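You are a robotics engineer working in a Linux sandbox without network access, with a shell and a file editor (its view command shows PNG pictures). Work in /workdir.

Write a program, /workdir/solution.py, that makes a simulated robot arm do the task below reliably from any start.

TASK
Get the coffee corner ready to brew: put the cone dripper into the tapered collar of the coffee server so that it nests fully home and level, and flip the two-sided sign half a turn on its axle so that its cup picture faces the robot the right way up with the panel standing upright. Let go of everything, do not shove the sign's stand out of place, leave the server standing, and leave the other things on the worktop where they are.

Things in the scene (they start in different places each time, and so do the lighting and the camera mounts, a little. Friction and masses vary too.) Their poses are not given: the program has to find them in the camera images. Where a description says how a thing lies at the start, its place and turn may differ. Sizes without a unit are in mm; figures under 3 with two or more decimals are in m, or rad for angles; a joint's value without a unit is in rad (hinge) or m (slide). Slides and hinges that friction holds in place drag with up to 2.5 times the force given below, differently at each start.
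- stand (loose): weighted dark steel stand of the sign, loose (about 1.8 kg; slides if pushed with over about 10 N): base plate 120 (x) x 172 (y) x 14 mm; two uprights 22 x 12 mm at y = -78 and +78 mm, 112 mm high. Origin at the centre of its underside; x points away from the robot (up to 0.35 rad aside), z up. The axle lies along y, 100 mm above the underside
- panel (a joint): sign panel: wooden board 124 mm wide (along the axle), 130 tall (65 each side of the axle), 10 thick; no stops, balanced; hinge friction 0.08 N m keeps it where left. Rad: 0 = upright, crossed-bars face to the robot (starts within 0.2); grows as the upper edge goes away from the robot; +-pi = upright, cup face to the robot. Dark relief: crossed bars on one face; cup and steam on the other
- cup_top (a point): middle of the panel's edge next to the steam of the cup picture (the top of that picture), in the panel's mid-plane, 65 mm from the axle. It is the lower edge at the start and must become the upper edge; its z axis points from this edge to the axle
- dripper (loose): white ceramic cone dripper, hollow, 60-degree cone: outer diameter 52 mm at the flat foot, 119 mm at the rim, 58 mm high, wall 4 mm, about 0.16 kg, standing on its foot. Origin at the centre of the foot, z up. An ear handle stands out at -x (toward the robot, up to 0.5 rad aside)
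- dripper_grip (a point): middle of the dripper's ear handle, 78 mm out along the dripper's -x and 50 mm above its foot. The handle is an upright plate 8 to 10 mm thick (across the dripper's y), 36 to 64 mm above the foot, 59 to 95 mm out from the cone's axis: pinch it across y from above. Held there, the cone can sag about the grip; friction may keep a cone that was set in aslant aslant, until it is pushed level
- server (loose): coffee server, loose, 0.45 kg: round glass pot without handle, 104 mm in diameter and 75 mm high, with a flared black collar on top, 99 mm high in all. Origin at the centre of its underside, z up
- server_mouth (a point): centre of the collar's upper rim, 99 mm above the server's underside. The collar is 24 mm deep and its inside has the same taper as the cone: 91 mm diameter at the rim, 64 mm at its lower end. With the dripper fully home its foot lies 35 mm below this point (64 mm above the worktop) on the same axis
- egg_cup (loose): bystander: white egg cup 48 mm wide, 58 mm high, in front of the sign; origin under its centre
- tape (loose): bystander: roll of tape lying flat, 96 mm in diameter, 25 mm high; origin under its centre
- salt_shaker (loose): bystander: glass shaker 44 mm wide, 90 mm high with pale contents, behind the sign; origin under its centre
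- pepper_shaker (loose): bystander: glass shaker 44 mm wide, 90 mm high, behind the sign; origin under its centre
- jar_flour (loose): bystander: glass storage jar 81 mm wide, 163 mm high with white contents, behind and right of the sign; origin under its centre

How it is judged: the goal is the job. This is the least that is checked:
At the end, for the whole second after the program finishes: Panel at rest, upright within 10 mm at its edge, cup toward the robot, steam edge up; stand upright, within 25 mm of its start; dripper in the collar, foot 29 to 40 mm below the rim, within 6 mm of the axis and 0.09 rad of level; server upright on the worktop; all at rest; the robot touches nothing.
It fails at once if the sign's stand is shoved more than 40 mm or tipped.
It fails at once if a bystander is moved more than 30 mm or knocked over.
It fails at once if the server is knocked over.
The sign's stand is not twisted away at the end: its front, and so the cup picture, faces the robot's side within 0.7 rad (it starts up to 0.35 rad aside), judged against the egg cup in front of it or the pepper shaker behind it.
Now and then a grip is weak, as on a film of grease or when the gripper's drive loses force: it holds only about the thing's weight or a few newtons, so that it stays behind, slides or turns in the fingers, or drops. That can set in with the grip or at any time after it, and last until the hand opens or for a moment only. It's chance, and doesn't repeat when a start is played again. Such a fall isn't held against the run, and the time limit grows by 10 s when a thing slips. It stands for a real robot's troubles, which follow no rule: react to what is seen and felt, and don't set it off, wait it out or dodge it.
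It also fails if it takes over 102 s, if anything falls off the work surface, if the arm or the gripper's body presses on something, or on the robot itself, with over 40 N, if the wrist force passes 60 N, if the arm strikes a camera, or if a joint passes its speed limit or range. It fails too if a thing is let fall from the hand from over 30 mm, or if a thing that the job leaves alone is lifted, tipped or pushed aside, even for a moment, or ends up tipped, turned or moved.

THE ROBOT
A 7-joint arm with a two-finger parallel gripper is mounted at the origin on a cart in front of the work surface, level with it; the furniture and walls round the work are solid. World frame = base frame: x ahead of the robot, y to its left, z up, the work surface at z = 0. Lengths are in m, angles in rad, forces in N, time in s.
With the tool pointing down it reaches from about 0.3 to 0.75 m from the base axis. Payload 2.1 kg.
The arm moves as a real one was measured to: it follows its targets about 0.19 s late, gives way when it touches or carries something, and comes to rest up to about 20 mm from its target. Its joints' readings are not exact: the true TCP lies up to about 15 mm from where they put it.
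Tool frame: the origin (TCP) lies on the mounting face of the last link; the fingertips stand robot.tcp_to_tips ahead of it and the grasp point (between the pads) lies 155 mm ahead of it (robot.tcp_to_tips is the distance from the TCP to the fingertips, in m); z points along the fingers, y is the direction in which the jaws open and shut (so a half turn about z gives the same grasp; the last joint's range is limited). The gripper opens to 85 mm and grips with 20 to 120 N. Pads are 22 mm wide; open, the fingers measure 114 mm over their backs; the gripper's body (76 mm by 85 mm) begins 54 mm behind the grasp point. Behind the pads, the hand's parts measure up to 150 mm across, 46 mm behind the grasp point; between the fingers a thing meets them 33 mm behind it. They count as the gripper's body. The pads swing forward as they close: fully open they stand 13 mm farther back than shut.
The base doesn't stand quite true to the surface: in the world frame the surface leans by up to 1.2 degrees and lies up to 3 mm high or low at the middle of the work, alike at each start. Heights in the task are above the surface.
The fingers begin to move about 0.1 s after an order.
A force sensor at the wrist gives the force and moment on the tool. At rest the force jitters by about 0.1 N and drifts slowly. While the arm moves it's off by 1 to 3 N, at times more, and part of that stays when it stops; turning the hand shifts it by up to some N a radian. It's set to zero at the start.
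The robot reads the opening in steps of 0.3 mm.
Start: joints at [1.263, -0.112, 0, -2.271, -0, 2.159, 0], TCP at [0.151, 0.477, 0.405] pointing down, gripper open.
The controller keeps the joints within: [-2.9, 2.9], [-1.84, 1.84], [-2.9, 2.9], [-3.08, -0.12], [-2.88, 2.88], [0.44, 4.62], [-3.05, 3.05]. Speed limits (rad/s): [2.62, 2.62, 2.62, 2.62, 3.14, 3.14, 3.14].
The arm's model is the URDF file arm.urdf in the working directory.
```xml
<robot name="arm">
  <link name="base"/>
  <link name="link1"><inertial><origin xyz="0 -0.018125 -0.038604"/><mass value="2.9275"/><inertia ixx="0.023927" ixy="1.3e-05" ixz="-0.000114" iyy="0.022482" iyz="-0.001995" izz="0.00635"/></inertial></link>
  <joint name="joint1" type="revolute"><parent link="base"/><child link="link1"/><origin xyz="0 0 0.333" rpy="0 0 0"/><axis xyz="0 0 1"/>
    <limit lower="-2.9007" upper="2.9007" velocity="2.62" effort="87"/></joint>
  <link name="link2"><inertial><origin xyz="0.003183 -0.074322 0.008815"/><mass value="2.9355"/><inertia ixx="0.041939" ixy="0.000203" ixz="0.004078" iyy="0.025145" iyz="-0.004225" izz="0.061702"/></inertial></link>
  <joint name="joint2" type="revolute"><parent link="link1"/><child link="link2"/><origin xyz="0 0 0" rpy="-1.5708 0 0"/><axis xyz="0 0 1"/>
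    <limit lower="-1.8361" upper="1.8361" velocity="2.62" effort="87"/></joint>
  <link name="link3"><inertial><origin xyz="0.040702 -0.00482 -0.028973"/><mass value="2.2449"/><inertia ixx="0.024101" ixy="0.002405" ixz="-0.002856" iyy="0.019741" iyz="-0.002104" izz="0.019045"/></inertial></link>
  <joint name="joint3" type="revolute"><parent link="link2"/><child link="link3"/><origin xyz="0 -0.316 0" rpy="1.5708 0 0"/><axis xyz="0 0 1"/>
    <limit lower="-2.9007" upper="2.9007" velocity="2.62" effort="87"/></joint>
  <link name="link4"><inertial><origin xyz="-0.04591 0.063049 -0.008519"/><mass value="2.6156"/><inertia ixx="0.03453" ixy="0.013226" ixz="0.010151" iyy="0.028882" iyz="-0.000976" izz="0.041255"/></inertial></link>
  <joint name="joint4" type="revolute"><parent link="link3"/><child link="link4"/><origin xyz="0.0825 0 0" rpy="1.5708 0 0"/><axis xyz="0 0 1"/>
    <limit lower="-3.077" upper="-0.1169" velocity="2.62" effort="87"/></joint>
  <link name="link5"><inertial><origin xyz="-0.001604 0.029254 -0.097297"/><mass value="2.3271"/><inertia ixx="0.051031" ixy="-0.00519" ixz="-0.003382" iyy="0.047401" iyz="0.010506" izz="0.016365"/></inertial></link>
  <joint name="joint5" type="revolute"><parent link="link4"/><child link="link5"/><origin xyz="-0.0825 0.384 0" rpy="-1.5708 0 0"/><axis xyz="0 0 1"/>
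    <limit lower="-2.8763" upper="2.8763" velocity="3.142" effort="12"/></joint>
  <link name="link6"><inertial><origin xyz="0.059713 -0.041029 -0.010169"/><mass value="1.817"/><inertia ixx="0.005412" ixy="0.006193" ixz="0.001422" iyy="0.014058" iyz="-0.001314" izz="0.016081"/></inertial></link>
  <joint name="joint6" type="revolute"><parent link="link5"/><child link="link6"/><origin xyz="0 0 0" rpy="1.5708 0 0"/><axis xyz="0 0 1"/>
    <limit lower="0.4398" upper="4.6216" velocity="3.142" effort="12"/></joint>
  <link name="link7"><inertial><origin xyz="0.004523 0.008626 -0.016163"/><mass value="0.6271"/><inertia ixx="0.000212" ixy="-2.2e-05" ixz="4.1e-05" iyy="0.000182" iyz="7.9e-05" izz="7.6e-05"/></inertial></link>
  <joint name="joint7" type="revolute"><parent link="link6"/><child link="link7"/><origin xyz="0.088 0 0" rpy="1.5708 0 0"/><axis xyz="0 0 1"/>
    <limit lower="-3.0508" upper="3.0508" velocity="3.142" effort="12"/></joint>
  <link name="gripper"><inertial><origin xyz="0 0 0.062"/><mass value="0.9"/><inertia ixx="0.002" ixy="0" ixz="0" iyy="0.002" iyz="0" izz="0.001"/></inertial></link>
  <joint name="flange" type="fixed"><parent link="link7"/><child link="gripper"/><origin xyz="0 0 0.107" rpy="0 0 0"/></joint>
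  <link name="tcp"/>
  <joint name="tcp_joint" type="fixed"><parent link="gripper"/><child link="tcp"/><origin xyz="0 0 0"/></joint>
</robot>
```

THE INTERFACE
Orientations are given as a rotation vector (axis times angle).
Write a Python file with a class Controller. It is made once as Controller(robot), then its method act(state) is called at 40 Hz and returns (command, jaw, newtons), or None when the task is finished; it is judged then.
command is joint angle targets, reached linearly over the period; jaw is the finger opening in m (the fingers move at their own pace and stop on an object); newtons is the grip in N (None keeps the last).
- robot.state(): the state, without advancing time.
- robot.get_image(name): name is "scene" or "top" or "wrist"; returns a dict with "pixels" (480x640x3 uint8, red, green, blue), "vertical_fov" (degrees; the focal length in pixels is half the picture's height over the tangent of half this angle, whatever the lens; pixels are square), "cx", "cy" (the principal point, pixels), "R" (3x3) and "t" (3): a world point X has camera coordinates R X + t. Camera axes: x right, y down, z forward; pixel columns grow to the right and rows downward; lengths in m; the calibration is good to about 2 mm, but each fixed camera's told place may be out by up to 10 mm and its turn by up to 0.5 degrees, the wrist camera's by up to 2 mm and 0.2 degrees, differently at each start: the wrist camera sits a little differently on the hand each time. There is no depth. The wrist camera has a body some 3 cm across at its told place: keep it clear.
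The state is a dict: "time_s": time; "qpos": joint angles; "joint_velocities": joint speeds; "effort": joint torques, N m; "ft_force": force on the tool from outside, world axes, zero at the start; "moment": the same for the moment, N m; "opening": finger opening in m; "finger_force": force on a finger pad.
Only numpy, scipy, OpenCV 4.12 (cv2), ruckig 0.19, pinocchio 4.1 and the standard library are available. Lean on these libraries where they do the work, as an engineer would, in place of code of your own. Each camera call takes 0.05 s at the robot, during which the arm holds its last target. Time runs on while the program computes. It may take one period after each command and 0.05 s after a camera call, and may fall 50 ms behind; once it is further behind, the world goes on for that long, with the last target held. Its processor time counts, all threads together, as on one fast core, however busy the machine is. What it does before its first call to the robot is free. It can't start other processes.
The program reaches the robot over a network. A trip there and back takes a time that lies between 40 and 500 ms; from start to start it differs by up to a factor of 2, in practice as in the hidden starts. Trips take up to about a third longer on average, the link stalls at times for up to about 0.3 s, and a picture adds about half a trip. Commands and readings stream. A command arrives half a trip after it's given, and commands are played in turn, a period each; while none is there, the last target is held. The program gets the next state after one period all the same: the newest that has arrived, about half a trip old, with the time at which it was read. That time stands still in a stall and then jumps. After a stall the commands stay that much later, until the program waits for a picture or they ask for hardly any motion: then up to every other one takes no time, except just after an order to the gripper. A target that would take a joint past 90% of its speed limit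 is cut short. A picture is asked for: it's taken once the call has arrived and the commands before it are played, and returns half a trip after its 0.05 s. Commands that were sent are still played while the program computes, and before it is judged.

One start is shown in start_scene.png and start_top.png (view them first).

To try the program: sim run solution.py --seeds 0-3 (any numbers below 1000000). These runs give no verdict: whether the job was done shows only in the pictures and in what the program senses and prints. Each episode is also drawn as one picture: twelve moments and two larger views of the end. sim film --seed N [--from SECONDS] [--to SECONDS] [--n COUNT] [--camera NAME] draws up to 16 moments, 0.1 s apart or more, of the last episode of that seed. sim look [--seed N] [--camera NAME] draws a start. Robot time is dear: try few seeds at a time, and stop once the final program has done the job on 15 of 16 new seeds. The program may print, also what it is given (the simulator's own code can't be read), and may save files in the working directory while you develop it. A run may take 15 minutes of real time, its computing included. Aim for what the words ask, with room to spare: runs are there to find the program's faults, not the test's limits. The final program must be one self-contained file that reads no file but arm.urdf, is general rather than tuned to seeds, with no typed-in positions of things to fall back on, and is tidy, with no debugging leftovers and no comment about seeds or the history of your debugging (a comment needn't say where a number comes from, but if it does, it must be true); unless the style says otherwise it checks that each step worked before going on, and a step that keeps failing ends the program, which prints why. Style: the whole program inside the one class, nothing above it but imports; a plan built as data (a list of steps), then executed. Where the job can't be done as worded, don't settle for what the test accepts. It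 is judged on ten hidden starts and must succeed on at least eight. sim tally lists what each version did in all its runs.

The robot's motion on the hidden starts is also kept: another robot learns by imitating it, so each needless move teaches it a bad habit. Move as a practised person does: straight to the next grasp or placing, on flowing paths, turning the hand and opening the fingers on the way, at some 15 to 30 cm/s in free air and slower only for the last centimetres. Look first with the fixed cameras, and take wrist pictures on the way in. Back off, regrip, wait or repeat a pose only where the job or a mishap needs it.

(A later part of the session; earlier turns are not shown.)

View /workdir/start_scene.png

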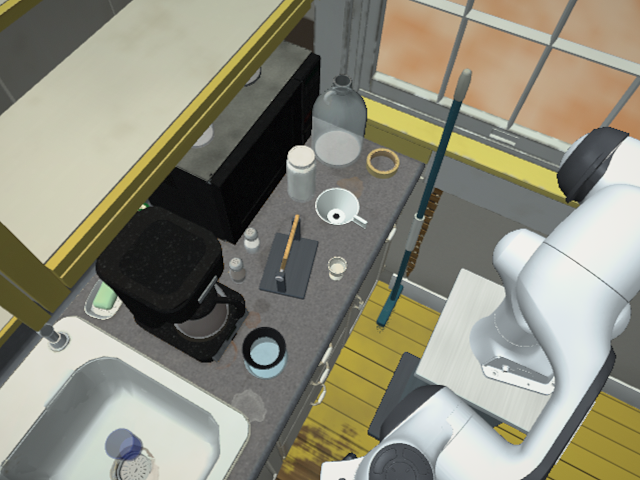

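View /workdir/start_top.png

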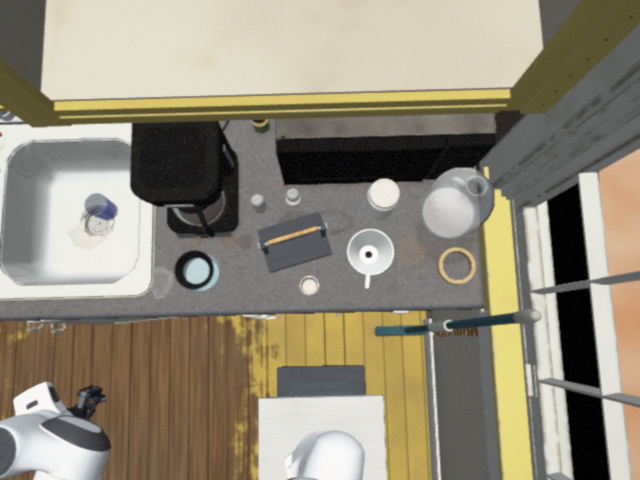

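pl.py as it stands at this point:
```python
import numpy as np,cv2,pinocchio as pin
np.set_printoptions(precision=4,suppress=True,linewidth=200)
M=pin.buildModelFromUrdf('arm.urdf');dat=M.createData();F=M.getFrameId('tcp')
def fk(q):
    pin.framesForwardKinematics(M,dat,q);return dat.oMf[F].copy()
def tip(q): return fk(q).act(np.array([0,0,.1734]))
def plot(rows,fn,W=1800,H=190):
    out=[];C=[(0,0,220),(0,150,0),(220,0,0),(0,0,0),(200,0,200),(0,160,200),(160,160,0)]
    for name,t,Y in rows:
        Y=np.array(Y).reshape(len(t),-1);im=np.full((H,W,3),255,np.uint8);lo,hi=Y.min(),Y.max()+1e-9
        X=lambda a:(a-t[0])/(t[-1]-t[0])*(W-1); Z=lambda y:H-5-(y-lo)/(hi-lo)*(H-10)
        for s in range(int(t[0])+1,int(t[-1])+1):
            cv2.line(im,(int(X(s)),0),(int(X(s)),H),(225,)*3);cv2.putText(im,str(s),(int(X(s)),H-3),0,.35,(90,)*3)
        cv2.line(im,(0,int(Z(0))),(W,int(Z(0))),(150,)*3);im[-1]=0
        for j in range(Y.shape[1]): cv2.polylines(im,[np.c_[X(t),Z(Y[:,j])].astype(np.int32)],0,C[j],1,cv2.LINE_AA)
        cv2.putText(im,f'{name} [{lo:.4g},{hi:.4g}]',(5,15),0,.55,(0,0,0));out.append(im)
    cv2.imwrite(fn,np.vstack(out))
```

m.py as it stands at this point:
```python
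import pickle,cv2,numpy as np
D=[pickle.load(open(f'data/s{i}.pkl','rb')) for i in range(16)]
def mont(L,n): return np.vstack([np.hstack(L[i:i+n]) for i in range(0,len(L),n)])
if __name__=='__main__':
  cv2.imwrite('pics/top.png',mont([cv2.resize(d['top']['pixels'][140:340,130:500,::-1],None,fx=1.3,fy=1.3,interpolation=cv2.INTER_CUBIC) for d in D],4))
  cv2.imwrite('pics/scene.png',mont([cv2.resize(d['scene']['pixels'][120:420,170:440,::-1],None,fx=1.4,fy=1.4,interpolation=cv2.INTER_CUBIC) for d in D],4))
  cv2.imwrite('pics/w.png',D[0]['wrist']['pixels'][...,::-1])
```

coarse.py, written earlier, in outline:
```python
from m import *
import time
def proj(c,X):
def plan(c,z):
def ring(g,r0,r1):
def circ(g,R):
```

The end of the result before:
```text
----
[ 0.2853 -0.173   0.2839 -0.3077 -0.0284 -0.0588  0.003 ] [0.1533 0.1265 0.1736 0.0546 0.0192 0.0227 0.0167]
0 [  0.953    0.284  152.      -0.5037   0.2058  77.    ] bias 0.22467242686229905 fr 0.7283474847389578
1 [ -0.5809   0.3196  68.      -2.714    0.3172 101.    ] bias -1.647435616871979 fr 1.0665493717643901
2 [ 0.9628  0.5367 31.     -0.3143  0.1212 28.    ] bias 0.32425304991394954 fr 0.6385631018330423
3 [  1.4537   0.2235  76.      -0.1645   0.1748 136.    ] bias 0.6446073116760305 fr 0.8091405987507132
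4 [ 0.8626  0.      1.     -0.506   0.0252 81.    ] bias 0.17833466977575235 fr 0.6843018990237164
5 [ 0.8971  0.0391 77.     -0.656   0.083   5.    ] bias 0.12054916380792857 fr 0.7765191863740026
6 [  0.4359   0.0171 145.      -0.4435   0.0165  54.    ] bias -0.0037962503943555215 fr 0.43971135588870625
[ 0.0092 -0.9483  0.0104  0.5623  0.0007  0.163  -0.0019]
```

```bash
cd /workdir; cat > a4.py <<'E'
from pl import *;from m import *
log,pics=pickle.load(open('data/e1.pkl','rb'))
Z=lambda i,x,y,w=240,h=180:cv2.resize(pics[i][1]['pixels'][y:y+h,x:x+w,::-1],(900,675),interpolation=cv2.INTER_CUBIC)
cv2.imwrite('pics/w.png',mont([Z(2,190,118),Z(5,160,40,320,240),Z(9,190,205),Z(12,190,230)],2))
k=np.arange(len(log))/40
plot([('M',k,[l[0]['moment'] for l in log]),('Mtool',k,[fk(l[0]['qpos']).rotation.T@l[0]['moment'] for l in log]),('o',k,[[l[0]['opening'],l[2]] for l in log]),('ff',k,[l[0]['finger_force'] for l in log])],'pics/p.png')
E
python3 a4.py
```

View /workdir/pics/w.png

View /workdir/pics/p.png

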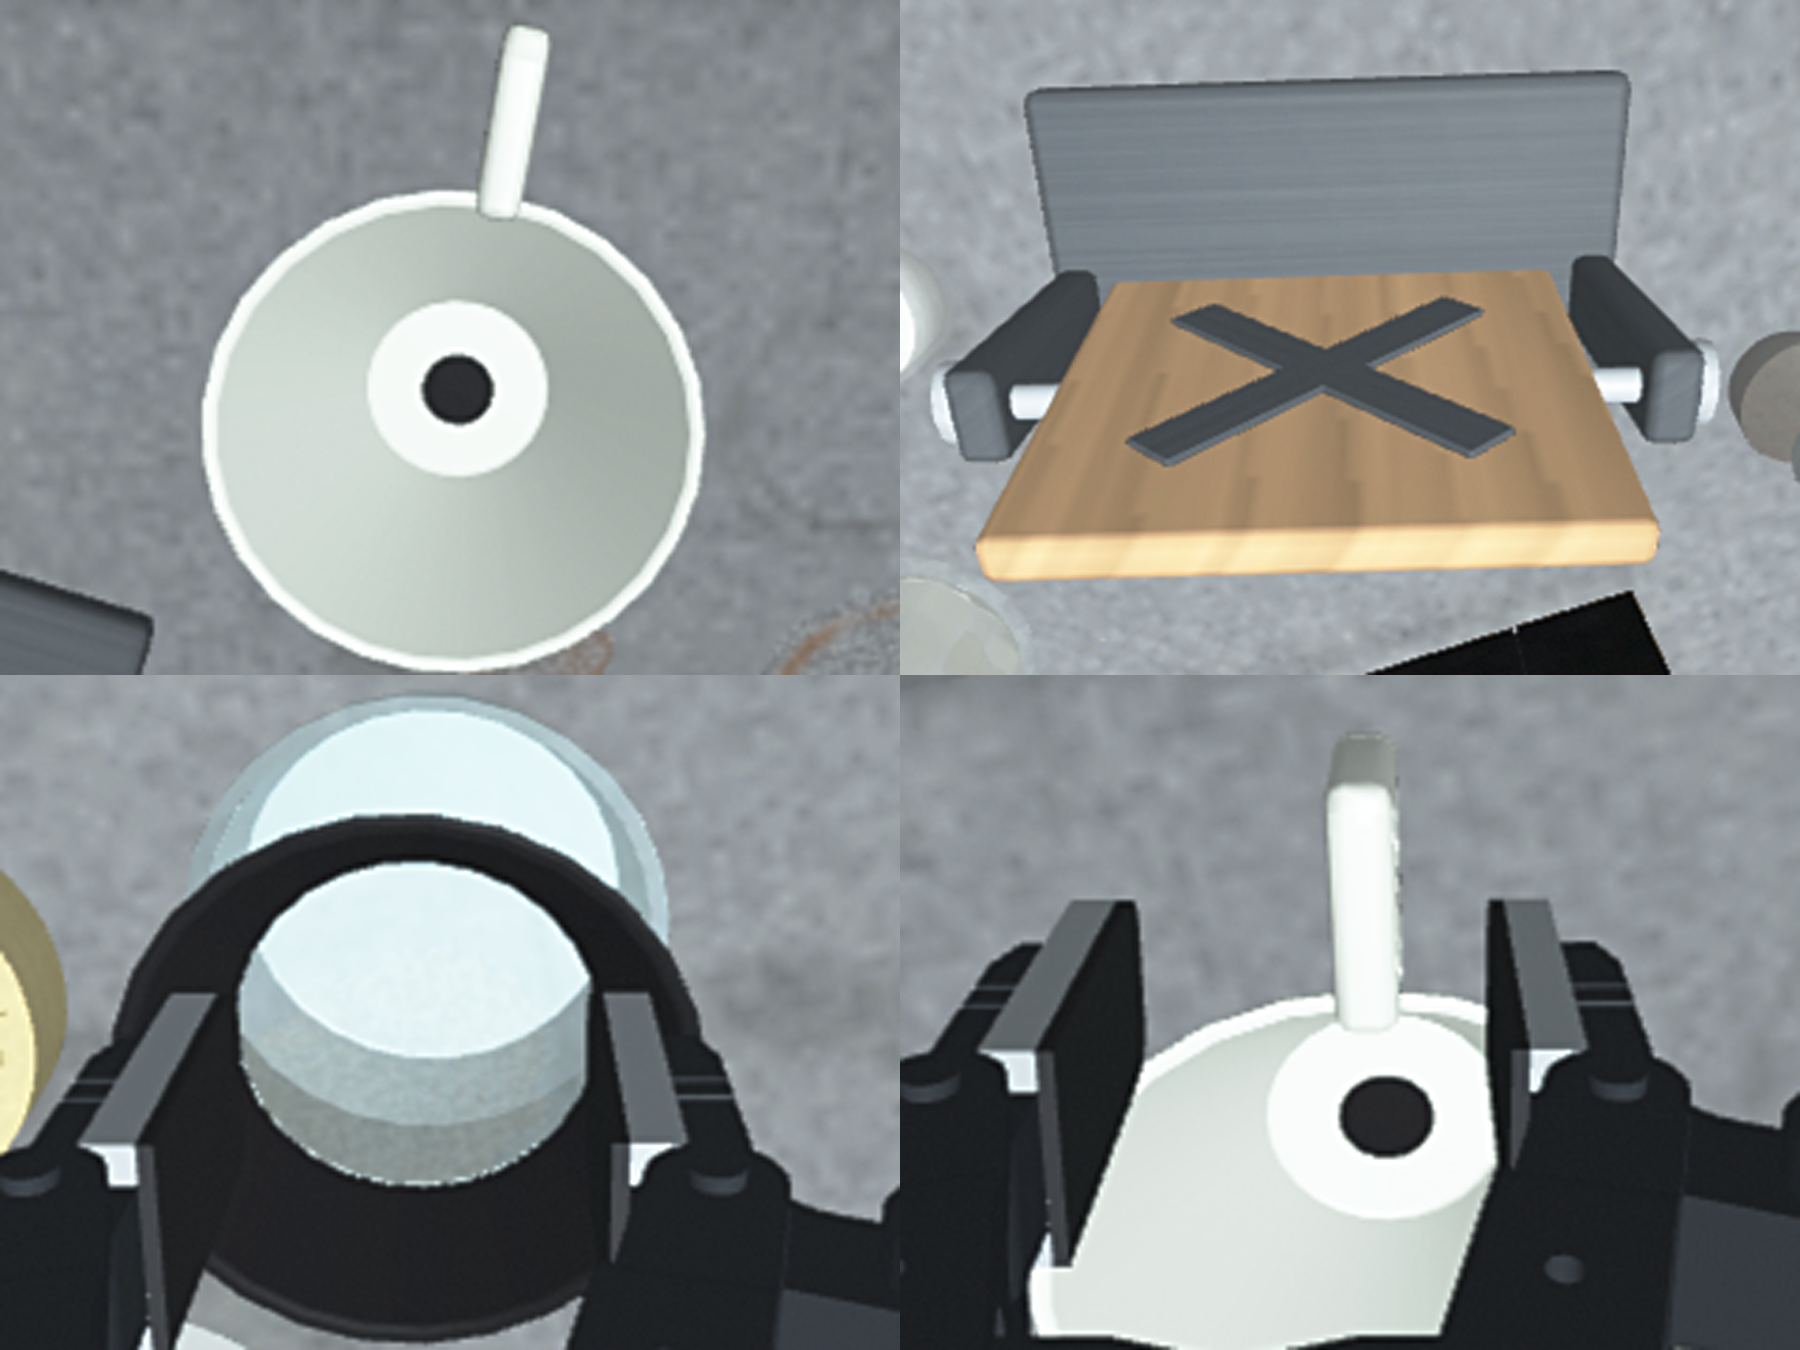

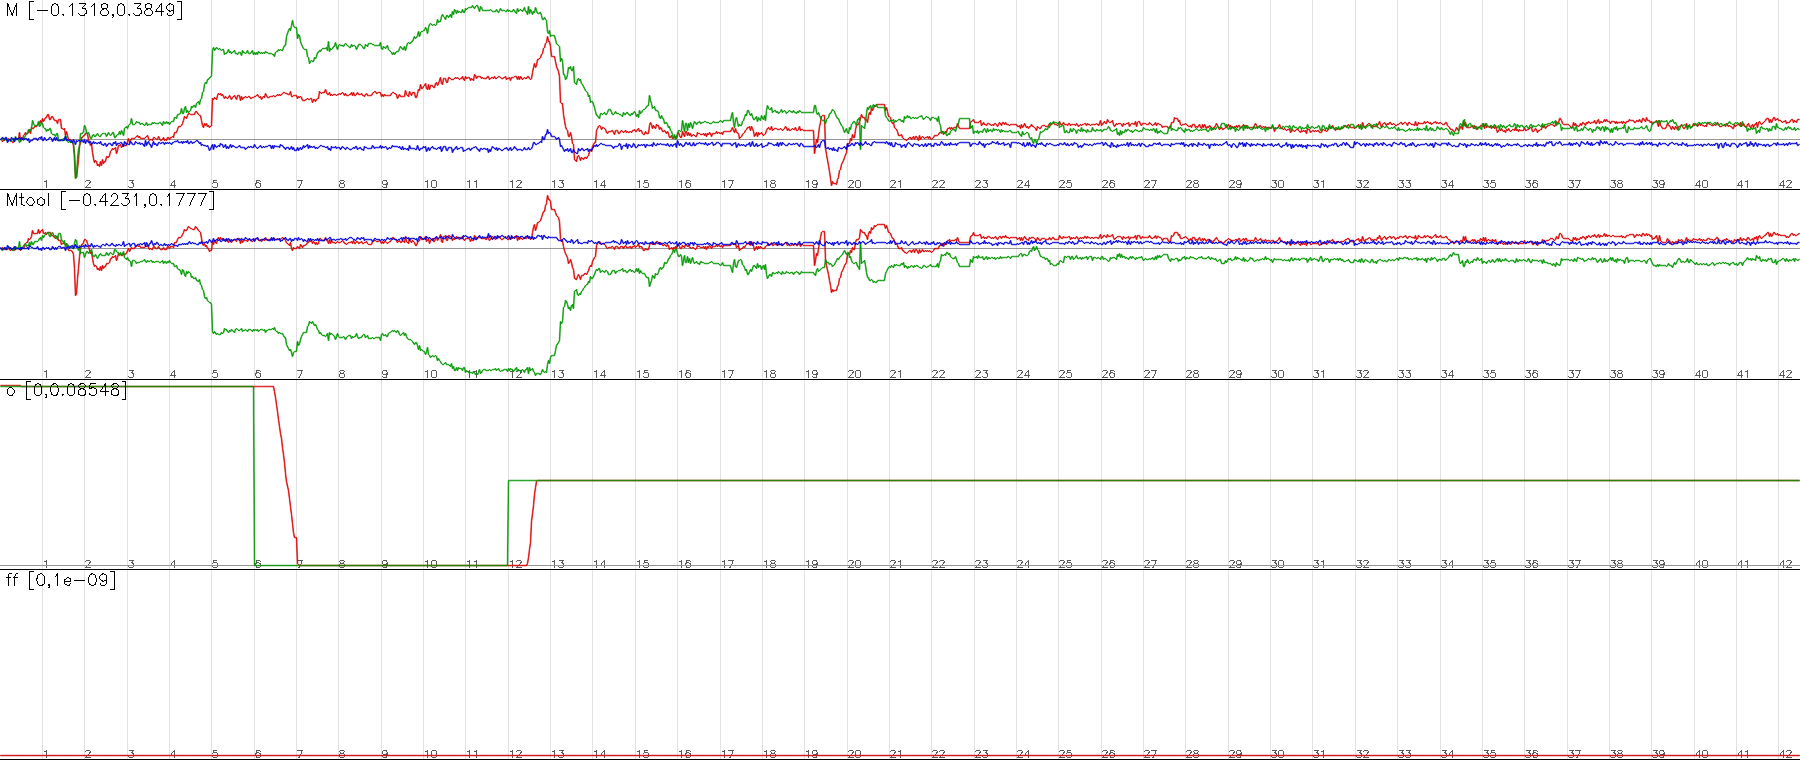

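```bash
cd /workdir; cat > a5.py <<'E'
from pl import *;from coarse import proj;import pickle
from scipy.ndimage import map_coordinates as mc
from scipy.optimize import least_squares as ls
np.set_printoptions(precision=4)
log,pics=pickle.load(open('data/e1.pkl','rb'))
a=np.linspace(0,2*np.pi,60,endpoint=False);U=np.c_[np.cos(a),np.sin(a),0*a];T=np.c_[-np.sin(a),np.cos(a),0*a]
def meas(c,ctr,r,pol,w):
    g=cv2.GaussianBlur(c['pixels'].mean(2).astype(np.float32),(0,0),.7)
    p=proj(c,ctr+r*U);t=proj(c,ctr+r*U+T*1e-4)-p;n=np.c_[-t[:,1],t[:,0]];n/=np.linalg.norm(n,axis=1)[:,None]
    s=np.arange(-w,w+.01,.25);P=p[:,None]+s[:,None]*n[:,None];f=lambda P:mc(g,[P[...,1],P[...,0]],order=3)
    d=pol*(f(P-.5*n[:,None])-f(P+.5*n[:,None]));q=p+s[d.argmax(1)][:,None]*n
    return q,n,(d.max(1)>8)&(q[:,1]<285)|((d.max(1)>8)&(abs(q[:,0]-303)<35)&(q[:,1]<400))
def fit(c,ctr,r,pol):
    for w in(14,6,3,2):
        q,n,m=meas(c,ctr,r,pol,w if r>.02 else min(w,6))
        s=ls(lambda x:((proj(c,x+r*U)-q)*n).sum(1)[m],ctr,loss='cauchy',f_scale=.7);ctr=s.x
    return ctr,m.sum(),s.fun.std().round(2)
for i in(2,10,11,12):
    c=pics[i][1];A=fit(c,np.array([.47,.213,.058]),.0595,1);o=-c['R'].T@c['t']
    print(i,o,A);B=fit(c,A[0]-[0,0,.054],.009,-1);C=fit(c,A[0]-[0,0,.054],.0235,1);print('   hole',B[0]-A[0],B[1:],'floor',C[0]-A[0],C[1:])
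for i in(8,9):
    c=pics[i][1];A=fit(c,np.array([.46,-.222,.099]),.049,-1);o=-c['R'].T@c['t']
    B=fit(c,A[0]-[0,0,.024],.032,1);print(i,o,A,B[0]-A[0],B[1:])
E
python3 a5.py
```

```text
2 [0.3841 0.2188 0.3515] (array([0.4855, 0.2073, 0.0568]), np.int64(56), np.float64(0.36))
   hole [-0.0067  0.0002 -0.0249] (np.int64(60), np.float64(0.1)) floor [-0.0036 -0.0003 -0.0347] (np.int64(60), np.float64(0.12))
10 [0.3609 0.2451 0.3485] (array([0.4855, 0.2083, 0.0578]), np.int64(47), np.float64(0.43))
   hole [-0.009   0.0024 -0.024 ] (np.int64(60), np.float64(0.12)) floor [-0.005   0.0011 -0.0344] (np.int64(60), np.float64(0.16))
11 [0.3442 0.2464 0.2615] (array([0.4823, 0.2117, 0.0603]), np.int64(14), np.float64(0.38))
   hole [-0.0102  0.0021 -0.0313] (np.int64(60), np.float64(0.14)) floor [-0.0053  0.001  -0.0394] (np.int64(45), np.float64(0.18))
12 [0.3191 0.2516 0.2338] (array([0.482 , 0.2132, 0.0584]), np.int64(4), np.float64(0.24))
   hole [-0.013   0.0025 -0.0315] (np.int64(60), np.float64(0.19)) floor [-0.0081  0.0016 -0.0374] (np.int64(38), np.float64(0.23))
8 [ 0.3013 -0.1798  0.3574] (array([ 0.4667, -0.2346,  0.1072]), np.int64(26), np.float64(0.4)) [-0.0021  0.0004 -0.0186] (np.int64(49), np.float64(0.33))
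9 [ 0.3582 -0.1946  0.2897] (array([ 0.4584, -0.2241,  0.135 ]), np.int64(13), np.float64(1.0)) [ 0.0087 -0.0097 -0.0499] (np.int64(39), np.float64(0.32))
```

```bash
cd /workdir; cat > solution.py <<'E'
from collections import Counter, deque
from itertools import product

import cv2
import numpy as np
import pinocchio as pin
from scipy.ndimage import convolve1d, map_coordinates
from scipy.optimize import least_squares


class Controller:
    """Nests the dripper in the server and flips the sign with one fingertip stroke.

    The fixed cameras find the things roughly. The wrist camera measures each one on the way
    in, which cancels most of the error in the joint readings.

    A hand pose is (x, y, z, yaw, tilt) of the point between the shut fingertips; a positive
    tilt points the fingers away from the robot. Poses of things are pin.SE3.
    """

    DT = 0.025
    TRIES = 4
    UP = np.array([0.0, 0.0, 1.0])

    # The arm's springs, dry friction and steady pull, joint by joint.
    JOINT_STIFFNESS = np.diag([40.0, 30.0, 50.0, 25.0, 35.0, 25.0, 10.0])
    TOOL_STIFFNESS = np.diag([400.0, 400.0, 400.0, 15.0, 15.0, 15.0])
    FRICTION = np.array([0.66, 0.95, 0.58, 0.74, 0.61, 0.70, 0.40])
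    BIAS = np.array([0.1, -1.55, 0.2, 0.65, 0.17, 0.12, 0.0])
    HAND_MOMENT = 0.9

    FAST, NEAR, SLOW = 0.27, 0.09, 0.035
    TURN_RATE = 1.1
    JAW_OPEN, GRIP = 0.04, 100.0
    CLEAR = 0.215  # fingertip height that clears all loose things

    RIM_RADIUS, RIM_HEIGHT = 0.0595, 0.058
    HANDLE = np.array([-0.078, 0.0, 0.050])
    COLLAR_RADIUS, MOUTH_HEIGHT, NEST_DEPTH = 0.0495, 0.099, 0.035
    AXLE_HEIGHT = 0.100
    PANEL = np.array([0.005, 0.062, 0.065])  # half sizes
    PAD_HALF_WIDTH, GRASP_POINT = 0.011, 0.155

    def __init__(self, robot):
        cv2.setNumThreads(1)
        self.robot = robot
        self.model = pin.buildModelFromUrdf("arm.urdf")
        self.data = self.model.createData()
        self.tcp = self.model.getFrameId("tcp")
        self.program = self.run()

    def act(self, state):
        self.state = state
        return next(self.program, None)

    # ---------------------------------------------------------------- the plan

    def make_plan(self):
        """Rows of (step, the step to go back to if it fails); the nearer job comes first."""
        dripper_job = [
            (self.look_at_dripper, self.look_at_dripper),
            (self.pick_up_dripper, self.look_at_dripper),
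            (self.carry_to_server, self.look_at_dripper),
            (self.nest_dripper, self.look_at_dripper),
            (self.check_dripper, self.check_dripper),
        ]
        sign_job = [
            (self.look_at_sign, self.look_at_sign),
            (self.turn_panel, self.look_at_sign),
            (self.check_sign, self.turn_panel),
        ]
        to_dripper, to_sign = (np.linalg.norm(thing.translation - self.pose[:3])
                               for thing in (self.dripper, self.sign))
        return dripper_job + sign_job if to_dripper < to_sign else sign_job + dripper_job

    def run(self):
        """Executes the plan. A step yields commands and returns None, or what went wrong."""
        self.start_servo()
        trouble = self.survey()
        if trouble:
            print(f"Stopped: {trouble}")
            return
        plan = self.make_plan()
        steps = [step for step, _ in plan]
        failures = Counter()
        index = 0
        while index < len(plan):
            step, fallback = plan[index]
            trouble = yield from step()
            if trouble is None:
                index += 1
                continue
            failures[index] += 1
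            if failures[index] == self.TRIES:
                print(f"Stopped: {step.__name__} keeps failing: {trouble}")
                return
            print(f"{step.__name__}: {trouble}; going back to {fallback.__name__}")
            index = steps.index(fallback)
        print("Done: the dripper is nested and the sign shows the cup")

    def survey(self):
        """Rough poses of dripper, server and sign from the two fixed cameras."""
        views = [self.picture(name) for name in ("top", "scene")]
        reach = ((0.28, 0.76), (-0.5, 0.5))
        rims = [self.find_circle(v, reach, self.RIM_HEIGHT, self.RIM_RADIUS, 1) for v in views]
        mouths = [self.find_circle(v, reach, self.MOUTH_HEIGHT, self.COLLAR_RADIUS, -1)
                  for v in views]
        edge, yaw = self.find_panel_edge(views[0], reach)
        edges = [edge, self.find_panel_edge(views[1], self.around(edge, 0.12))[0]]
        for name, (first, second) in (("dripper", rims), ("server", mouths), ("sign", edges)):
            if np.linalg.norm(first - second) > 0.05:
                return f"the fixed cameras disagree about where the {name} is"
        self.dripper = self.upright(np.mean(rims, 0) - self.RIM_HEIGHT * self.UP,
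                                    self.find_handle(views, rims, 0.0, 0.7))
        self.mouth = self.upright(np.mean(mouths, 0), 0.0)
        self.sign = self.upright(np.mean(edges, 0) - self.PANEL[2] * self.UP, yaw)
        self.turn = 0.0
        return None

    # ---------------------------------------------------------------- the dripper

    def look_at_dripper(self):
        self.jaw = self.JAW_OPEN
        yield from self.travel(self.hand_at(self.dripper, [-0.05, 0, self.CLEAR], 0.22))
        if not self.measure_dripper():
            return "the dripper is not where it was expected"
        self.level = self.dripper.rotation[:, 2].copy()
        return None

    def pick_up_dripper(self):
        grasp = self.holding_pose(self.dripper)
        yield from self.move([(self.raised(grasp, 0.05), self.FAST), (grasp, self.NEAR)])
        yield from self.settle(0.003)
        self.empty_moment = self.moment.copy()
        self.jaw = 0.0
        yield from self.wait(1.5, until=lambda: self.state["finger_force"] > 10)
        if not 0.005 < self.state["opening"] < 0.014:
            return "the fingers did not close on the handle"
        yield from self.move([(self.raised(grasp, 0.02), self.NEAR)])
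        yield from self.wait(0.8, until=lambda: self.held_moment() > 0.07)
        return None

    def carry_to_server(self):
        over = self.raised(self.holding_pose(self.mouth), 0.2 - self.MOUTH_HEIGHT)
        lifted = np.r_[self.pose[:2], over[2], self.pose[3:]]
        side = np.sign(lifted[1] - over[1])
        lifted[1] -= 0.03 * side
        # The hand hides the collar from straight above, so it is measured from short of it.
        yield from self.move([(lifted, self.FAST),
                              (over + [0.02, 0.14 * side, 0, 0, 0], self.FAST)])
        if not self.measure_mouth():
            return "the server's collar is not in sight"
        return None

    def nest_dripper(self):
        home = self.raised(self.holding_pose(self.mouth), -self.NEST_DEPTH)
        above = np.r_[home[:2] + 0.2 * (self.pose - home)[:2], self.pose[2], home[3:]]
        yield from self.move([(above, self.FAST), (self.raised(home, 0.05), self.FAST),
                              (self.raised(home, 0.012), self.NEAR),
                              (self.raised(home, -0.006), self.SLOW)])
        self.trimming = False
        yield from self.wait(0.7)
        self.jaw = self.JAW_OPEN
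        yield from self.wait(0.3)
        self.dripper = self.upright(self.mouth.translation - self.NEST_DEPTH * self.UP, home[3])
        return None

    def check_dripper(self):
        yield from self.travel(self.hand_at(self.dripper, [-0.04, 0, 0.165], 0.22))
        self.trimming = True
        if not self.measure_dripper():
            return "the dripper is not in the collar"
        return None

    def holding_pose(self, foot):
        """Hand pose that pinches the handle of a dripper standing at the given pose."""
        return self.raised(self.hand_at(foot, self.HANDLE, 0.0), self.GRASP_POINT - self.tips)

    def held_moment(self):
        """Moment of the held cone's weight about the axis through the pads."""
        return (self.empty_moment - self.moment)[1]

    # ---------------------------------------------------------------- the sign

    def look_at_sign(self):
        self.jaw = 0.0
        yield from self.travel(self.over_sign(0.02))
        return None if self.measure_sign() else "the panel is not in sight"

    def turn_panel(self):
        """Draws the upper edge toward the robot, down and under, until the panel is upright.

        A small remaining error is taken out on whichever half of the panel is uppermost.
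        """
        start, end = self.turn, np.pi
        if abs(end - start) < 0.6:
            start, end = start - np.pi, 0.0
        side = np.sign(end - start)
        entry = self.touching_pose(start, side, 0.014)
        route = [(self.raised(entry, 0.04), self.FAST), (entry, self.NEAR)]
        route += [(self.touching_pose(turn, side), self.NEAR if abs(end - turn) > 0.4 else self.SLOW)
                  for turn in np.linspace(start, end, 40)]
        rest = self.force.copy()
        jammed = yield from self.move(route, until=lambda: np.linalg.norm(self.force - rest) > 18)
        if jammed:
            return "the panel resists"
        yield from self.settle(0.001, self.sign.rotation[:, 0])
        return None

    def check_sign(self):
        back = self.pose - np.r_[0.03 * self.sign.rotation[:, 0] - 0.01 * self.UP, 0, 0]
        yield from self.move([(back, 2 * self.NEAR),
                              (self.raised(self.over_sign(-0.045), -0.025), self.FAST),
                              (self.over_sign(-0.01), self.FAST)])
        if not self.measure_sign():
            return "the panel is not in sight"
        if abs(self.turn - np.pi) > 0.07:
            return f"the panel is {self.turn - np.pi:+.2f} rad from upright"
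        return None

    def over_sign(self, ahead):
        return self.hand_at(self.sign, [ahead, 0, self.CLEAR - self.AXLE_HEIGHT], 0.3)

    def touching_pose(self, turn, side, gap=0.0):
        """Hand pose with the shut fingers `gap` off the panel, turned `turn` toward the robot.

        Side +1 pushes the turn onward, -1 back. Toward the end the hand leans back, so that
        its body clears the half of the panel that is coming up.
        """
        tilt = np.interp(turn, [1.7, 3.0], [0.25, 0.47])
        lever = np.interp(turn, [1.0, 2.2], [0.046, 0.050])
        along = np.array([-np.sin(turn), 0, np.cos(turn)])
        normal = side * np.array([np.cos(turn), 0, np.sin(turn)])
        lean = side * (tilt - turn)
        standoff = self.PAD_HALF_WIDTH * abs(np.cos(lean))
        if lean > 0:  # the fingers' flank lies on the panel's edge
            standoff = self.PAD_HALF_WIDTH / np.cos(lean) + (self.PANEL[2] - lever) * np.tan(lean)
        return self.hand_at(self.sign, lever * along + (self.PANEL[0] + standoff + gap) * normal, tilt)

    # ---------------------------------------------------------------- poses

    @staticmethod
    def upright(position, yaw):
        return pin.SE3(pin.rpy.rpyToMatrix(0.0, 0.0, yaw), np.array(position))

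    @staticmethod
    def heading(rotation):
        return np.arctan2(-rotation[0, 1], rotation[1, 1])

    @staticmethod
    def raised(pose, height):
        return pose + [0, 0, height, 0, 0]

    @staticmethod
    def around(point, distance):
        return [(value - distance, value + distance) for value in point[:2]]

    def hand_at(self, thing, point, tilt):
        """Hand pose square to a thing, with the fingertips at a point of the thing's frame."""
        return np.r_[thing.act(np.array(point, float)), self.heading(thing.rotation), tilt]

    def fingertips(self):
        """Measured frame of the tool, moved out to the fingertips."""
        pin.framesForwardKinematics(self.model, self.data, self.state["qpos"])
        return self.data.oMf[self.tcp] * pin.SE3(np.eye(3), self.tips * self.UP)

    # ---------------------------------------------------------------- motion

    def travel(self, goal):
        """Moves to a pose above the things, rising clear of them first if need be."""
        route = [(goal, self.FAST)]
        climb = self.CLEAR - 0.03 - self.pose[2]
        if climb > 0:
            route.insert(0, (self.raised(self.pose, climb), self.FAST))
        yield from self.move(route)

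    def move(self, route, until=lambda: False):
        """Follows (pose, speed) waypoints with blended corners; True if `until` cut it short."""
        poses = np.array([self.pose] + [pose for pose, _ in route])
        legs = np.diff(poses, axis=0)
        durations = np.maximum(np.linalg.norm(legs[:, :3], axis=1) / [speed for _, speed in route],
                               np.linalg.norm(legs[:, 3:], axis=1) / self.TURN_RATE)
        knots = np.r_[0, np.cumsum(durations + 1e-6)]
        window = np.hanning(21)
        blend = self.DT * (len(window) // 2 - 1)
        times = np.arange(self.DT - blend, knots[-1] + blend + self.DT, self.DT)
        path = np.column_stack([np.interp(times, knots, column) for column in poses.T])
        for pose in convolve1d(path, window / window.sum(), axis=0, mode="nearest"):
            if until():
                return True
            yield self.servo(pose)
        return False

    def wait(self, seconds, until=lambda: False):
        """Holds the pose; True if `until` came true in time."""
        for _ in range(round(seconds / self.DT)):
            if until():
                return True
            yield self.servo(self.pose)
        return False

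    def settle(self, tolerance, axes=np.eye(3)):
        """Waits for the fingertips to arrive, along the given axes."""
        def arrived():
            return np.linalg.norm(axes @ (self.fingertips().translation - self.pose[:3])) < tolerance
        return (yield from self.wait(1.5, until=arrived))

    def start_servo(self):
        self.tips = self.robot.tcp_to_tips
        hand = self.fingertips()
        _, pitch, yaw = pin.rpy.matrixToRpy(hand.rotation)
        self.pose = np.r_[hand.translation, yaw, -pitch]
        self.joints = self.state["qpos"].copy()
        self.jaw = self.state["opening"]
        self.sliding = np.zeros(7)
        self.trim = np.zeros(3)
        self.trimming = True
        self.sent = deque([np.r_[self.pose[:3], self.trim]] * 60, maxlen=60)
        self.lag = 20.0
        self.last_reading = -1.0
        self.force, self.moment = np.zeros(3), np.zeros(3)

    def servo(self, pose):
        """The command for a hand pose, with the joints' friction and steady pull fed forward."""
        if self.state["time_s"] > self.last_reading:
            self.last_reading = self.state["time_s"]
            self.sense()
        self.pose = pose
        self.sent.appendleft(np.r_[pose[:3], self.trim])
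        joints, jacobian = self.solve_joints(pose[:3] + self.trim, *pose[3:])
        step = np.clip((joints - self.joints) / 0.002, -0.35, 0.35)
        self.sliding = np.clip(self.sliding + step, -1, 1)
        self.joints = joints
        stiffness = self.JOINT_STIFFNESS + jacobian.T @ self.TOOL_STIFFNESS @ jacobian
        lead = np.linalg.solve(stiffness, self.BIAS + self.FRICTION * self.sliding)
        return joints + lead, self.jaw, self.GRIP

    def sense(self):
        """Smooths the wrist load, and learns the arm's delay and its standing position error."""
        hand = self.fingertips()
        own_weight = self.HAND_MOMENT * np.cross(hand.rotation[:, 2], -self.UP)
        self.moment += 0.3 * (hand.rotation.T @ (self.state["moment"] - own_weight) - self.moment)
        self.force += 0.3 * (self.state["ft_force"] - self.force)

        targets, trims = np.hsplit(np.array(self.sent), 2)
        errors = hand.translation - targets
        distances = np.linalg.norm(errors, axis=1)
        due = round(self.lag)
        speed = np.linalg.norm(targets[due - 3] - targets[due + 3]) / (6 * self.DT)
        if speed > 0.12:
            self.lag += 0.15 * (8 + distances[8:45].argmin() - self.lag)
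            self.trim *= 0.95
        elif self.trimming:
            due += distances[due - 3:due + 4].argmin() - 3
            self.trim += 0.07 * (np.clip(trims[due] - errors[due], -0.015, 0.015) - self.trim)

    def solve_joints(self, position, yaw, tilt):
        """Inverse kinematics from the last solution, easing the elbow toward upright."""
        rotation = pin.rpy.rpyToMatrix(np.pi, -tilt, yaw)
        flange = position - self.tips * rotation[:, 2]
        joints = self.joints
        for _ in range(3):
            jacobian = pin.computeFrameJacobian(self.model, self.data, joints, self.tcp,
                                                pin.LOCAL_WORLD_ALIGNED)
            now = pin.updateFramePlacement(self.model, self.data, self.tcp)
            error = np.r_[flange - now.translation, pin.log3(rotation @ now.rotation.T)]
            ease = np.zeros(7)
            ease[2] = -5.0 * joints[2] * min(np.linalg.norm(error[:3]), 0.01)
            joints = joints + ease + np.linalg.lstsq(jacobian, error - jacobian @ ease, rcond=1e-3)[0]
            joints = np.clip(joints, self.model.lowerPositionLimit + 0.04,
                             self.model.upperPositionLimit - 0.04)
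        return joints, jacobian

    # ---------------------------------------------------------------- finding things

    def picture(self, camera):
        view = self.robot.get_image(camera)
        view["camera"] = camera
        view["focal"] = len(view["pixels"]) / 2 / np.tan(np.radians(view["vertical_fov"]) / 2)
        before, self.state = self.state["time_s"], self.robot.state()
        self.sent.extendleft([self.sent[0]] * round((self.state["time_s"] - before) / self.DT))
        return view

    @staticmethod
    def project(view, points):
        local = points @ view["R"].T + view["t"]
        return view["focal"] * local[..., :2] / local[..., 2:] + [view["cx"], view["cy"]]

    @staticmethod
    def sample(image, pixels):
        return map_coordinates(image, [pixels[..., 1], pixels[..., 0]], order=1, mode="nearest")

    @staticmethod
    def brightness(view):
        return np.log(cv2.cvtColor(view["pixels"], cv2.COLOR_RGB2GRAY).astype(np.float32) + 60)

    @staticmethod
    def woodiness(view):
        red, green, blue = cv2.split(view["pixels"].astype(np.float32))
        return np.clip(np.minimum(3 * (red - green), red - blue) / 100, 0, None)

    def plan_view(self, view, image, area, height, cell):
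        """The image resampled on a level plane, and the world point of each of its cells."""
        axes = [np.arange(low, high, cell) for low, high in area]
        grid = np.concatenate(np.meshgrid(*axes, [height], indexing="ij"), axis=-1)
        pixels = self.project(view, grid).astype(np.float32)
        return cv2.remap(image, pixels, None, cv2.INTER_LINEAR, borderMode=cv2.BORDER_REPLICATE), grid

    def find_circle(self, view, area, height, radius, shade):
        """Centre of the best level circle that is lighter (+1) or darker (-1) inside."""
        cell = 0.002
        plan, grid = self.plan_view(view, self.brightness(view), area, height, cell)
        slopes = np.array([cv2.Sobel(plan, -1, 0, 1), cv2.Sobel(plan, -1, 1, 0)])
        slopes /= np.hypot(*slopes) + 0.25
        size = int(radius / cell) + 3
        offsets = cell * np.mgrid[-size:size + 1, -size:size + 1]
        ring = np.exp(-0.5 * ((np.hypot(*offsets) - radius) / 0.0015) ** 2)
        score = -shade * sum(cv2.filter2D(slope, -1, ring * offset)
                             for slope, offset in zip(slopes, offsets))
        return grid.reshape(-1, 3)[score.argmax()]

    def find_handle(self, views, rims, yaw, spread):
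        """Yaw of the dripper: where a light ridge stands out from the rim in the views."""
        yaws = yaw + np.arange(-spread, spread, 0.02)
        turns = np.array([pin.rpy.rpyToMatrix(0.0, 0.0, angle) for angle in yaws])
        strips = np.array([[[x, y, 0.005] for x in np.linspace(-0.09, -0.066, 9)]
                           for y in (0.0, -0.01, 0.01)])
        points = np.einsum("aij,spj->sapi", turns, strips)
        score = 0
        for view, rim in zip(views, rims):
            middle, left, right = self.sample(self.brightness(view), self.project(view, rim + points))
            score += (2 * middle - left - right).mean(axis=1)
        return yaws[score.argmax()]

    def find_panel_edge(self, view, area):
        """Middle and yaw of the wooden strip that the panel's upper edge shows from above."""
        cell = 0.003
        plan, grid = self.plan_view(view, self.woodiness(view), area,
                                    self.AXLE_HEIGHT + self.PANEL[2], cell)
        x, y = cell * np.mgrid[-25:26, -25:26]
        found = []
        for yaw in np.arange(-0.45, 0.46, 0.05):
            across = abs(x * np.cos(yaw) + y * np.sin(yaw)) - self.PANEL[0]
            along = abs(y * np.cos(yaw) - x * np.sin(yaw)) - self.PANEL[1]
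            outside = np.maximum(across, along)
            strip, border = outside < 0, (outside >= 0) & (outside < 0.008)
            score = cv2.filter2D(plan, -1, strip / strip.sum() - border / border.sum())
            found.append((score.max(), score.argmax(), yaw))
        _, cell_index, yaw = max(found)
        return grid.reshape(-1, 3)[cell_index], yaw

    # ---------------------------------------------------------------- measuring things

    def measure_dripper(self):
        view = self.picture("wrist")
        rim = self.dripper.act(self.RIM_HEIGHT * self.UP)
        rim = self.find_circle(view, self.around(rim, 0.11), rim[2], self.RIM_RADIUS, 1)
        yaw = self.find_handle([view], [rim], self.heading(self.dripper.rotation), 0.6)
        guess = self.upright(rim - self.RIM_HEIGHT * self.UP, yaw)
        pose, match = self.fit(view, self.brightness(view), self.dripper_outline, guess,
                               [0.02, 0.02, 0.02, 0.2, 0.2, 0.2])
        if match > 0.6:
            self.dripper = pose
        return match > 0.6

    def measure_mouth(self):
        view = self.picture("wrist")
        mouth = self.mouth.translation
        mouth = self.find_circle(view, self.around(mouth, 0.09), mouth[2], self.COLLAR_RADIUS, -1)
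        pose, match = self.fit(view, self.brightness(view), self.collar_outline,
                               self.upright(mouth, 0.0), [0.02, 0.02, 0.02, 0.003, 0.003, 0.001])
        if match > 0.6:
            self.mouth = self.upright(pose.translation, 0.0)
        return match > 0.6

    def measure_sign(self):
        """Updates the axle's pose and how far the panel has turned toward the robot."""
        view = self.picture("wrist")
        wood = self.woodiness(view)
        slack = [0.02, 0.02, 0.02, 0.005, 0.5, 0.1]
        guess = self.sign * pin.SE3(pin.rpy.rpyToMatrix(0.0, 0.0, 0.0), np.zeros(3))
        guess = self.fit_panel_blob(view, wood, guess, slack)
        pose, match = self.fit(view, wood, self.panel_outline, guess, slack)
        if match <= 0.6:
            return False
        self.sign = self.upright(pose.translation, self.heading(pose.rotation))
        upper = self.sign.rotation.T @ pose.rotation[:, 2]
        self.turn = np.arctan2(-upper[0], upper[2])
        arms = np.array([[-self.PANEL[0], y * r, z * r]
                         for y, z, r in product((-1, 1), (-1, 1), (0.01, 0.018, 0.026))])
        arms = self.project(view, arms @ pose.rotation.T + pose.translation)
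        self.dark = np.mean(self.sample(wood, arms[self.visible(view, arms)]) < 0.15)
        if self.dark < 0.85:
            self.turn += np.pi
        return True

    def panel_corners(self, pose):
        corners = np.array(list(product((-1, 1), repeat=3))) * (self.PANEL - 0.0004)
        return corners, corners @ pose.rotation.T + pose.translation

    def fit_panel_blob(self, view, wood, guess, slack):
        """Panel pose whose picture has the same extent, all round, as the wooden patch near it."""
        expected = self.project(view, self.panel_corners(guess)[1])
        near = np.zeros(wood.shape, np.uint8)
        cv2.fillConvexPoly(near, cv2.convexHull(expected.astype(np.int32)), 1)
        patches = cv2.morphologyEx((wood > 0.25).astype(np.uint8), cv2.MORPH_OPEN, np.ones((3, 3)))
        labels = cv2.connectedComponents(patches)[1]
        overlap = labels[(near & patches) > 0]
        if not overlap.size:
            return guess
        patch = cv2.findNonZero((labels == np.bincount(overlap).argmax()).astype(np.uint8))
        hull = cv2.convexHull(patch)[:, 0]
        angles = np.linspace(0, 2 * np.pi, 48, endpoint=False)
        directions = np.array([np.cos(angles), np.sin(angles)])
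        extent = (hull @ directions).max(axis=0)

        def residuals(change):
            corners = self.project(view, self.panel_corners(self.nudged(guess, change))[1])
            return np.r_[((corners @ directions).max(axis=0) - extent) / 4, change / slack]
        return self.nudged(guess, least_squares(residuals, np.zeros(6), loss="soft_l1",
                                                x_scale=slack, max_nfev=25).x)

    # An outline is an array (3, n, 3): points, directions along the edge, and to its lighter side.

    @staticmethod
    def circle(radius, height, shade, count):
        angles = np.linspace(0, 2 * np.pi, count, endpoint=False)
        outward = np.column_stack([np.cos(angles), np.sin(angles), np.zeros(count)])
        return np.array([radius * outward + [0, 0, height], np.cross([0, 0, 1], outward),
                         -shade * outward])

    @staticmethod
    def line(start, end, lighter, count):
        return np.array(np.broadcast_arrays(np.linspace(start, end, count + 2)[1:-1],
                                            np.subtract(end, start), lighter))

    def dripper_outline(self, view, pose):
        parts = [self.circle(self.RIM_RADIUS, self.RIM_HEIGHT, 1, 72),
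                 self.circle(0.0097, 0.0045, -1, 20)]
        parts += [self.line([-0.091, y, 0.062], [-0.066, y, 0.062], [0, -y, 0], 8)
                  for y in (-0.0042, 0.0042)]
        return np.concatenate(parts, axis=1)

    def collar_outline(self, view, pose):
        return np.concatenate([self.circle(self.COLLAR_RADIUS, 0.0, -1, 72),
                               self.circle(0.032, -0.024, 1, 36)], axis=1)

    def panel_outline(self, view, pose):
        corners, placed = self.panel_corners(pose)
        hull = cv2.convexHull(self.project(view, placed).astype(np.float32), returnPoints=False)
        ring = corners[hull[:, 0]]
        return np.concatenate([self.line(a, b, -(a + b), 1 + int(np.linalg.norm(b - a) / 0.004))
                               for a, b in zip(ring, np.roll(ring, 1, axis=0))], axis=1)

    @staticmethod
    def nudged(pose, change):
        return pose * pin.SE3(pin.exp3(change[3:]), change[:3])

    def visible(self, view, pixels):
        """Which pixels lie in the picture and are not covered by the camera's own hand."""
        free = np.zeros(view["pixels"].shape[:2], np.uint8)
        free[3:-3, 3:-3] = 1
        if view["camera"] == "wrist":
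            half = self.state["opening"] / 2
            finger = np.array([[-0.014, half + 0.014, 0.175], [-0.021, half + 0.034, 0.118],
                               [-0.021, 0.08, 0.075], [0.03, 0.08, 0.075]])
            hand = self.fingertips()
            shape = np.vstack([finger, finger[::-1] * [1, -1, 1]]) - self.tips * self.UP
            shape = self.project(view, shape @ hand.rotation.T + hand.translation)
            cv2.fillPoly(free, [shape.astype(np.int32)], 0)
        return self.sample(free, pixels) > 0

    def fit(self, view, image, outline, guess, slack):
        """Fits an outline to the image's edges; returns the pose and the share that matched.

        `slack` is how far the pose may be from the guess, along and about its own axes.
        """
        image = cv2.GaussianBlur(image, (0, 0), 0.8)
        change = np.zeros(6)
        for search in (12, 6, 3, 2):
            pose = self.nudged(guess, change)
            points, along, lighter = outline(view, pose)
            pixels, ahead, inside = (
                self.project(view, (points + 1e-3 * shift) @ pose.rotation.T + pose.translation)
                for shift in (0, along, lighter))
            normals = (ahead - pixels)[:, ::-1] * [-1, 1]
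            normals *= (np.sign(np.sum(normals * (inside - pixels), axis=1))
                        / np.linalg.norm(normals, axis=1))[:, None]
            offsets = np.arange(-search - 0.5, search + 0.51, 0.125)
            profiles = self.sample(image, pixels[:, None] + offsets[:, None] * normals[:, None])
            rises = profiles[:, 8:] - profiles[:, :-8]
            edges = pixels + offsets[4 + rises.argmax(axis=1), None] * normals
            shown = self.visible(view, pixels)
            used = shown & (rises.max(axis=1) > 0.03)
            if used.sum() < 20:
                return guess, 0.0

            def residuals(trial):
                moved = self.nudged(guess, trial)
                misses = self.project(view, points @ moved.rotation.T + moved.translation) - edges
                return np.r_[np.sum(misses * normals, axis=1)[used], trial / slack]
            solution = least_squares(residuals, change, loss="cauchy", f_scale=search / 3,
                                     x_scale=slack, max_nfev=10)
            change = solution.x
        return self.nudged(guess, change), np.sum(abs(solution.fun[:-6]) < 1.2) / shown.sum()
E
cat > devtail.py <<'E'

import pickle, time
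np.set_printoptions(precision=4,suppress=True,linewidth=200)
Base=Controller
class Controller(Base):
    def __init__(s,r):
        s.log=[];s.pics=[];s.key=None;s.marks=[];super().__init__(r)
    def act(s,st):
        try: c=super().act(st)
        except Exception:
            s.dump();raise
        if c is None or len(s.log)%100000==99999: s.dump()
        else: s.log.append(dict(st=s.state,c=c,pose=s.pose.copy(),trim=s.trim.copy(),lag=s.lag,M=s.moment.copy(),F=s.force.copy()))
        return c
    def dump(s):
        pickle.dump((s.log,s.pics,s.marks),open(f'data/r{s.key}.pkl','wb'))
    def picture(s,n):
        v=super().picture(n);v['state']=s.state;v['fits']=[];v['i']=len(s.log);s.pics.append(v)
        if s.key is None: s.key=int(abs(v['t'].sum())*1e7)%1000000;print('key',s.key)
        return v
    def fit(s,v,im,o,g,*a,**k):
        p,m=super().fit(v,im,o,g,*a,**k)
        v['fits'].append((o.__name__,g.homogeneous,p.homogeneous,m,s.project(v,o(v,p)[0]@p.rotation.T+p.translation)))
        print('   ',v['camera'],o.__name__,p.translation,pin.rpy.matrixToRpy(p.rotation),round(m,2));return p,m
    def make_plan(s):
        print('survey',s.dripper.translation,round(s.heading(s.dripper.rotation),2),s.mouth.translation,s.sign.translation,round(s.heading(s.sign.rotation),2),s.state['time_s'],s.robot.state()['time_s'])
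        P=super().make_plan();W={}
        def wrap(f):
            if not callable(f): return f
            if f not in W:
                def g():
                    s.marks.append((len(s.log),f.__name__))
                    r=yield from f()
                    x=''
                    if f.__name__ in('check_sign','look_at_sign'): x=f'turn {s.turn:.3f} err {s.turn-np.pi:.3f} dark {getattr(s,"dark",0):.2f}'
                    if f.__name__=='check_dripper': x=f'rel {s.dripper.translation-s.mouth.translation} tilt {s.dripper.rotation[:2,2]} level {s.level[:2]}'
                    print(f"{s.state['time_s']:.1f} {f.__name__} {x}");return r
                g.__name__=f.__name__;W[f]=g
            return W[f]
        return [tuple(wrap(f) for f in row) for row in P]
E
cat > go.sh <<'E'
#!/bin/bash
cat solution.py devtail.py $2 > dev.py; sim run dev.py --seeds $1 > last.log; cat last.log
awk '/^seed [0-9]+:/{s=$2;sub(":","",s)} /^ +key/{print "mv data/r"$2".pkl data/run"s".pkl"}' last.log | sh
E
cat > show.py <<'E'
from pl import *;import pickle,sys
log,pics,marks=pickle.load(open(f'data/run{sys.argv[1]}.pkl','rb'))
L=[]
for v in pics[2:]:
    im=v['pixels'][...,::-1].copy()
    for f in v['fits'][-1:]:
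        for p in f[4]: cv2.circle(im,tuple(int(x) for x in (p*16).round()),14,(0,0,255),-1,cv2.LINE_AA,4)
    cv2.putText(im,'%.1f'%v['state']['time_s'],(5,20),0,.7,(0,0,255),2);L.append(im)
L=L[:12]
while len(L)%3:L.append(L[0]*0)
cv2.imwrite('pics/w.png',np.vstack([np.hstack(L[i:i+3]) for i in range(0,len(L),3)]))
k=np.arange(len(log))/40;P=np.array([l['pose'][:3] for l in log]);X=np.array([tip(l['st']['qpos']) for l in log]);t=np.array([l['st']['time_s'] for l in log])
E=[]
for i in range(len(log)):
    e=X[i]-P[max(0,i-30):i+1];E.append(e[np.linalg.norm(e,axis=1).argmin()])
print([(round(i/40,1),n) for i,n in marks])
plot([('pos',k,np.c_[X,P]-np.r_[.4,0,0,.4,0,0]),('err',k,E),('trim',k,[l['trim'] for l in log]),('F',k,[l['F'] for l in log]),('M',k,[l['M'] for l in log]),('open,ff',k,[[l['st']['opening']*1000,l['st']['finger_force'],l['lag']] for l in log]),('qd',k,[l['st']['joint_velocities'] for l in log])],'pics/p.png')
E
chmod +x go.sh
cat > off.py <<'E'
from m import *;import time
from solution import *
np.set_printoptions(precision=3,suppress=True)
class R:
    tcp_to_tips=.1734
    def __init__(s,d):s.d=d
    def get_image(s,n):return dict(s.d[n])
    def state(s):return s.d['state']
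if __name__=='__main__':
  for d in D:
    c=Controller(R(d));c.state=d['state'];c.start_servo();t=time.time();r=c.survey()
    print(r) if r else print(c.dripper.translation,round(c.heading(c.dripper.rotation),2),c.mouth.translation,c.sign.translation,round(c.heading(c.sign.rotation),2),round(time.time()-t,2))
E
python3 off.py
```

```text
[0.472 0.213 0.   ] -0.2 [ 0.462 -0.225  0.099] [0.573 0.022 0.1  ] -0.35 0.17
[ 0.506 -0.154  0.   ] 0.24 [0.475 0.306 0.099] [0.531 0.07  0.1  ] 0.3 0.14
[ 0.499 -0.115  0.   ] -0.1 [0.475 0.308 0.099] [0.609 0.078 0.1  ] -0.3 0.13
[0.447 0.257 0.   ] 0.08 [ 0.474 -0.193  0.099] [ 0.537 -0.011  0.1  ] 0.05 0.14
[0.465 0.295 0.   ] 0.68 [ 0.508 -0.137  0.099] [0.603 0.06  0.1  ] -0.3 0.15
[0.45  0.252 0.   ] -0.64 [ 0.454 -0.215  0.099] [0.582 0.006 0.1  ] -0.15 0.14
[ 0.545 -0.204  0.   ] 0.34 [0.469 0.188 0.099] [ 0.46  -0.026  0.1  ] -0.1 0.14
[ 0.453 -0.166  0.   ] 0.08 [0.44  0.318 0.099] [0.606 0.051 0.1  ] -0.2 0.13
[0.449 0.212 0.   ] 0.3 [ 0.501 -0.215  0.099] [ 0.559 -0.017  0.1  ] 0.2 0.14
[ 0.492 -0.192  0.   ] -0.6 [0.485 0.32  0.099] [0.468 0.06  0.1  ] 0.2 0.14
[0.437 0.324 0.   ] -0.36 [ 0.474 -0.204  0.099] [0.595 0.045 0.1  ] -0.25 0.14
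[0.462 0.345 0.   ] -0.62 [ 0.488 -0.133  0.099] [0.484 0.09  0.1  ] -0.3 0.14
[ 0.485 -0.238  0.   ] 0.5 [0.467 0.236 0.099] [0.502 0.022 0.1  ] -0.25 0.14
[0.488 0.335 0.   ] 0.26 [ 0.497 -0.244  0.099] [ 0.466 -0.03   0.1  ] -0.15 0.14
[ 0.463 -0.197  0.   ] -0.32 [0.433 0.3   0.099] [ 0.543 -0.026  0.1  ] 0.25 0.14
[0.43 0.24 0.  ] -0.48 [ 0.436 -0.164  0.099] [0.57  0.018 0.1  ] -0.3 0.14
```

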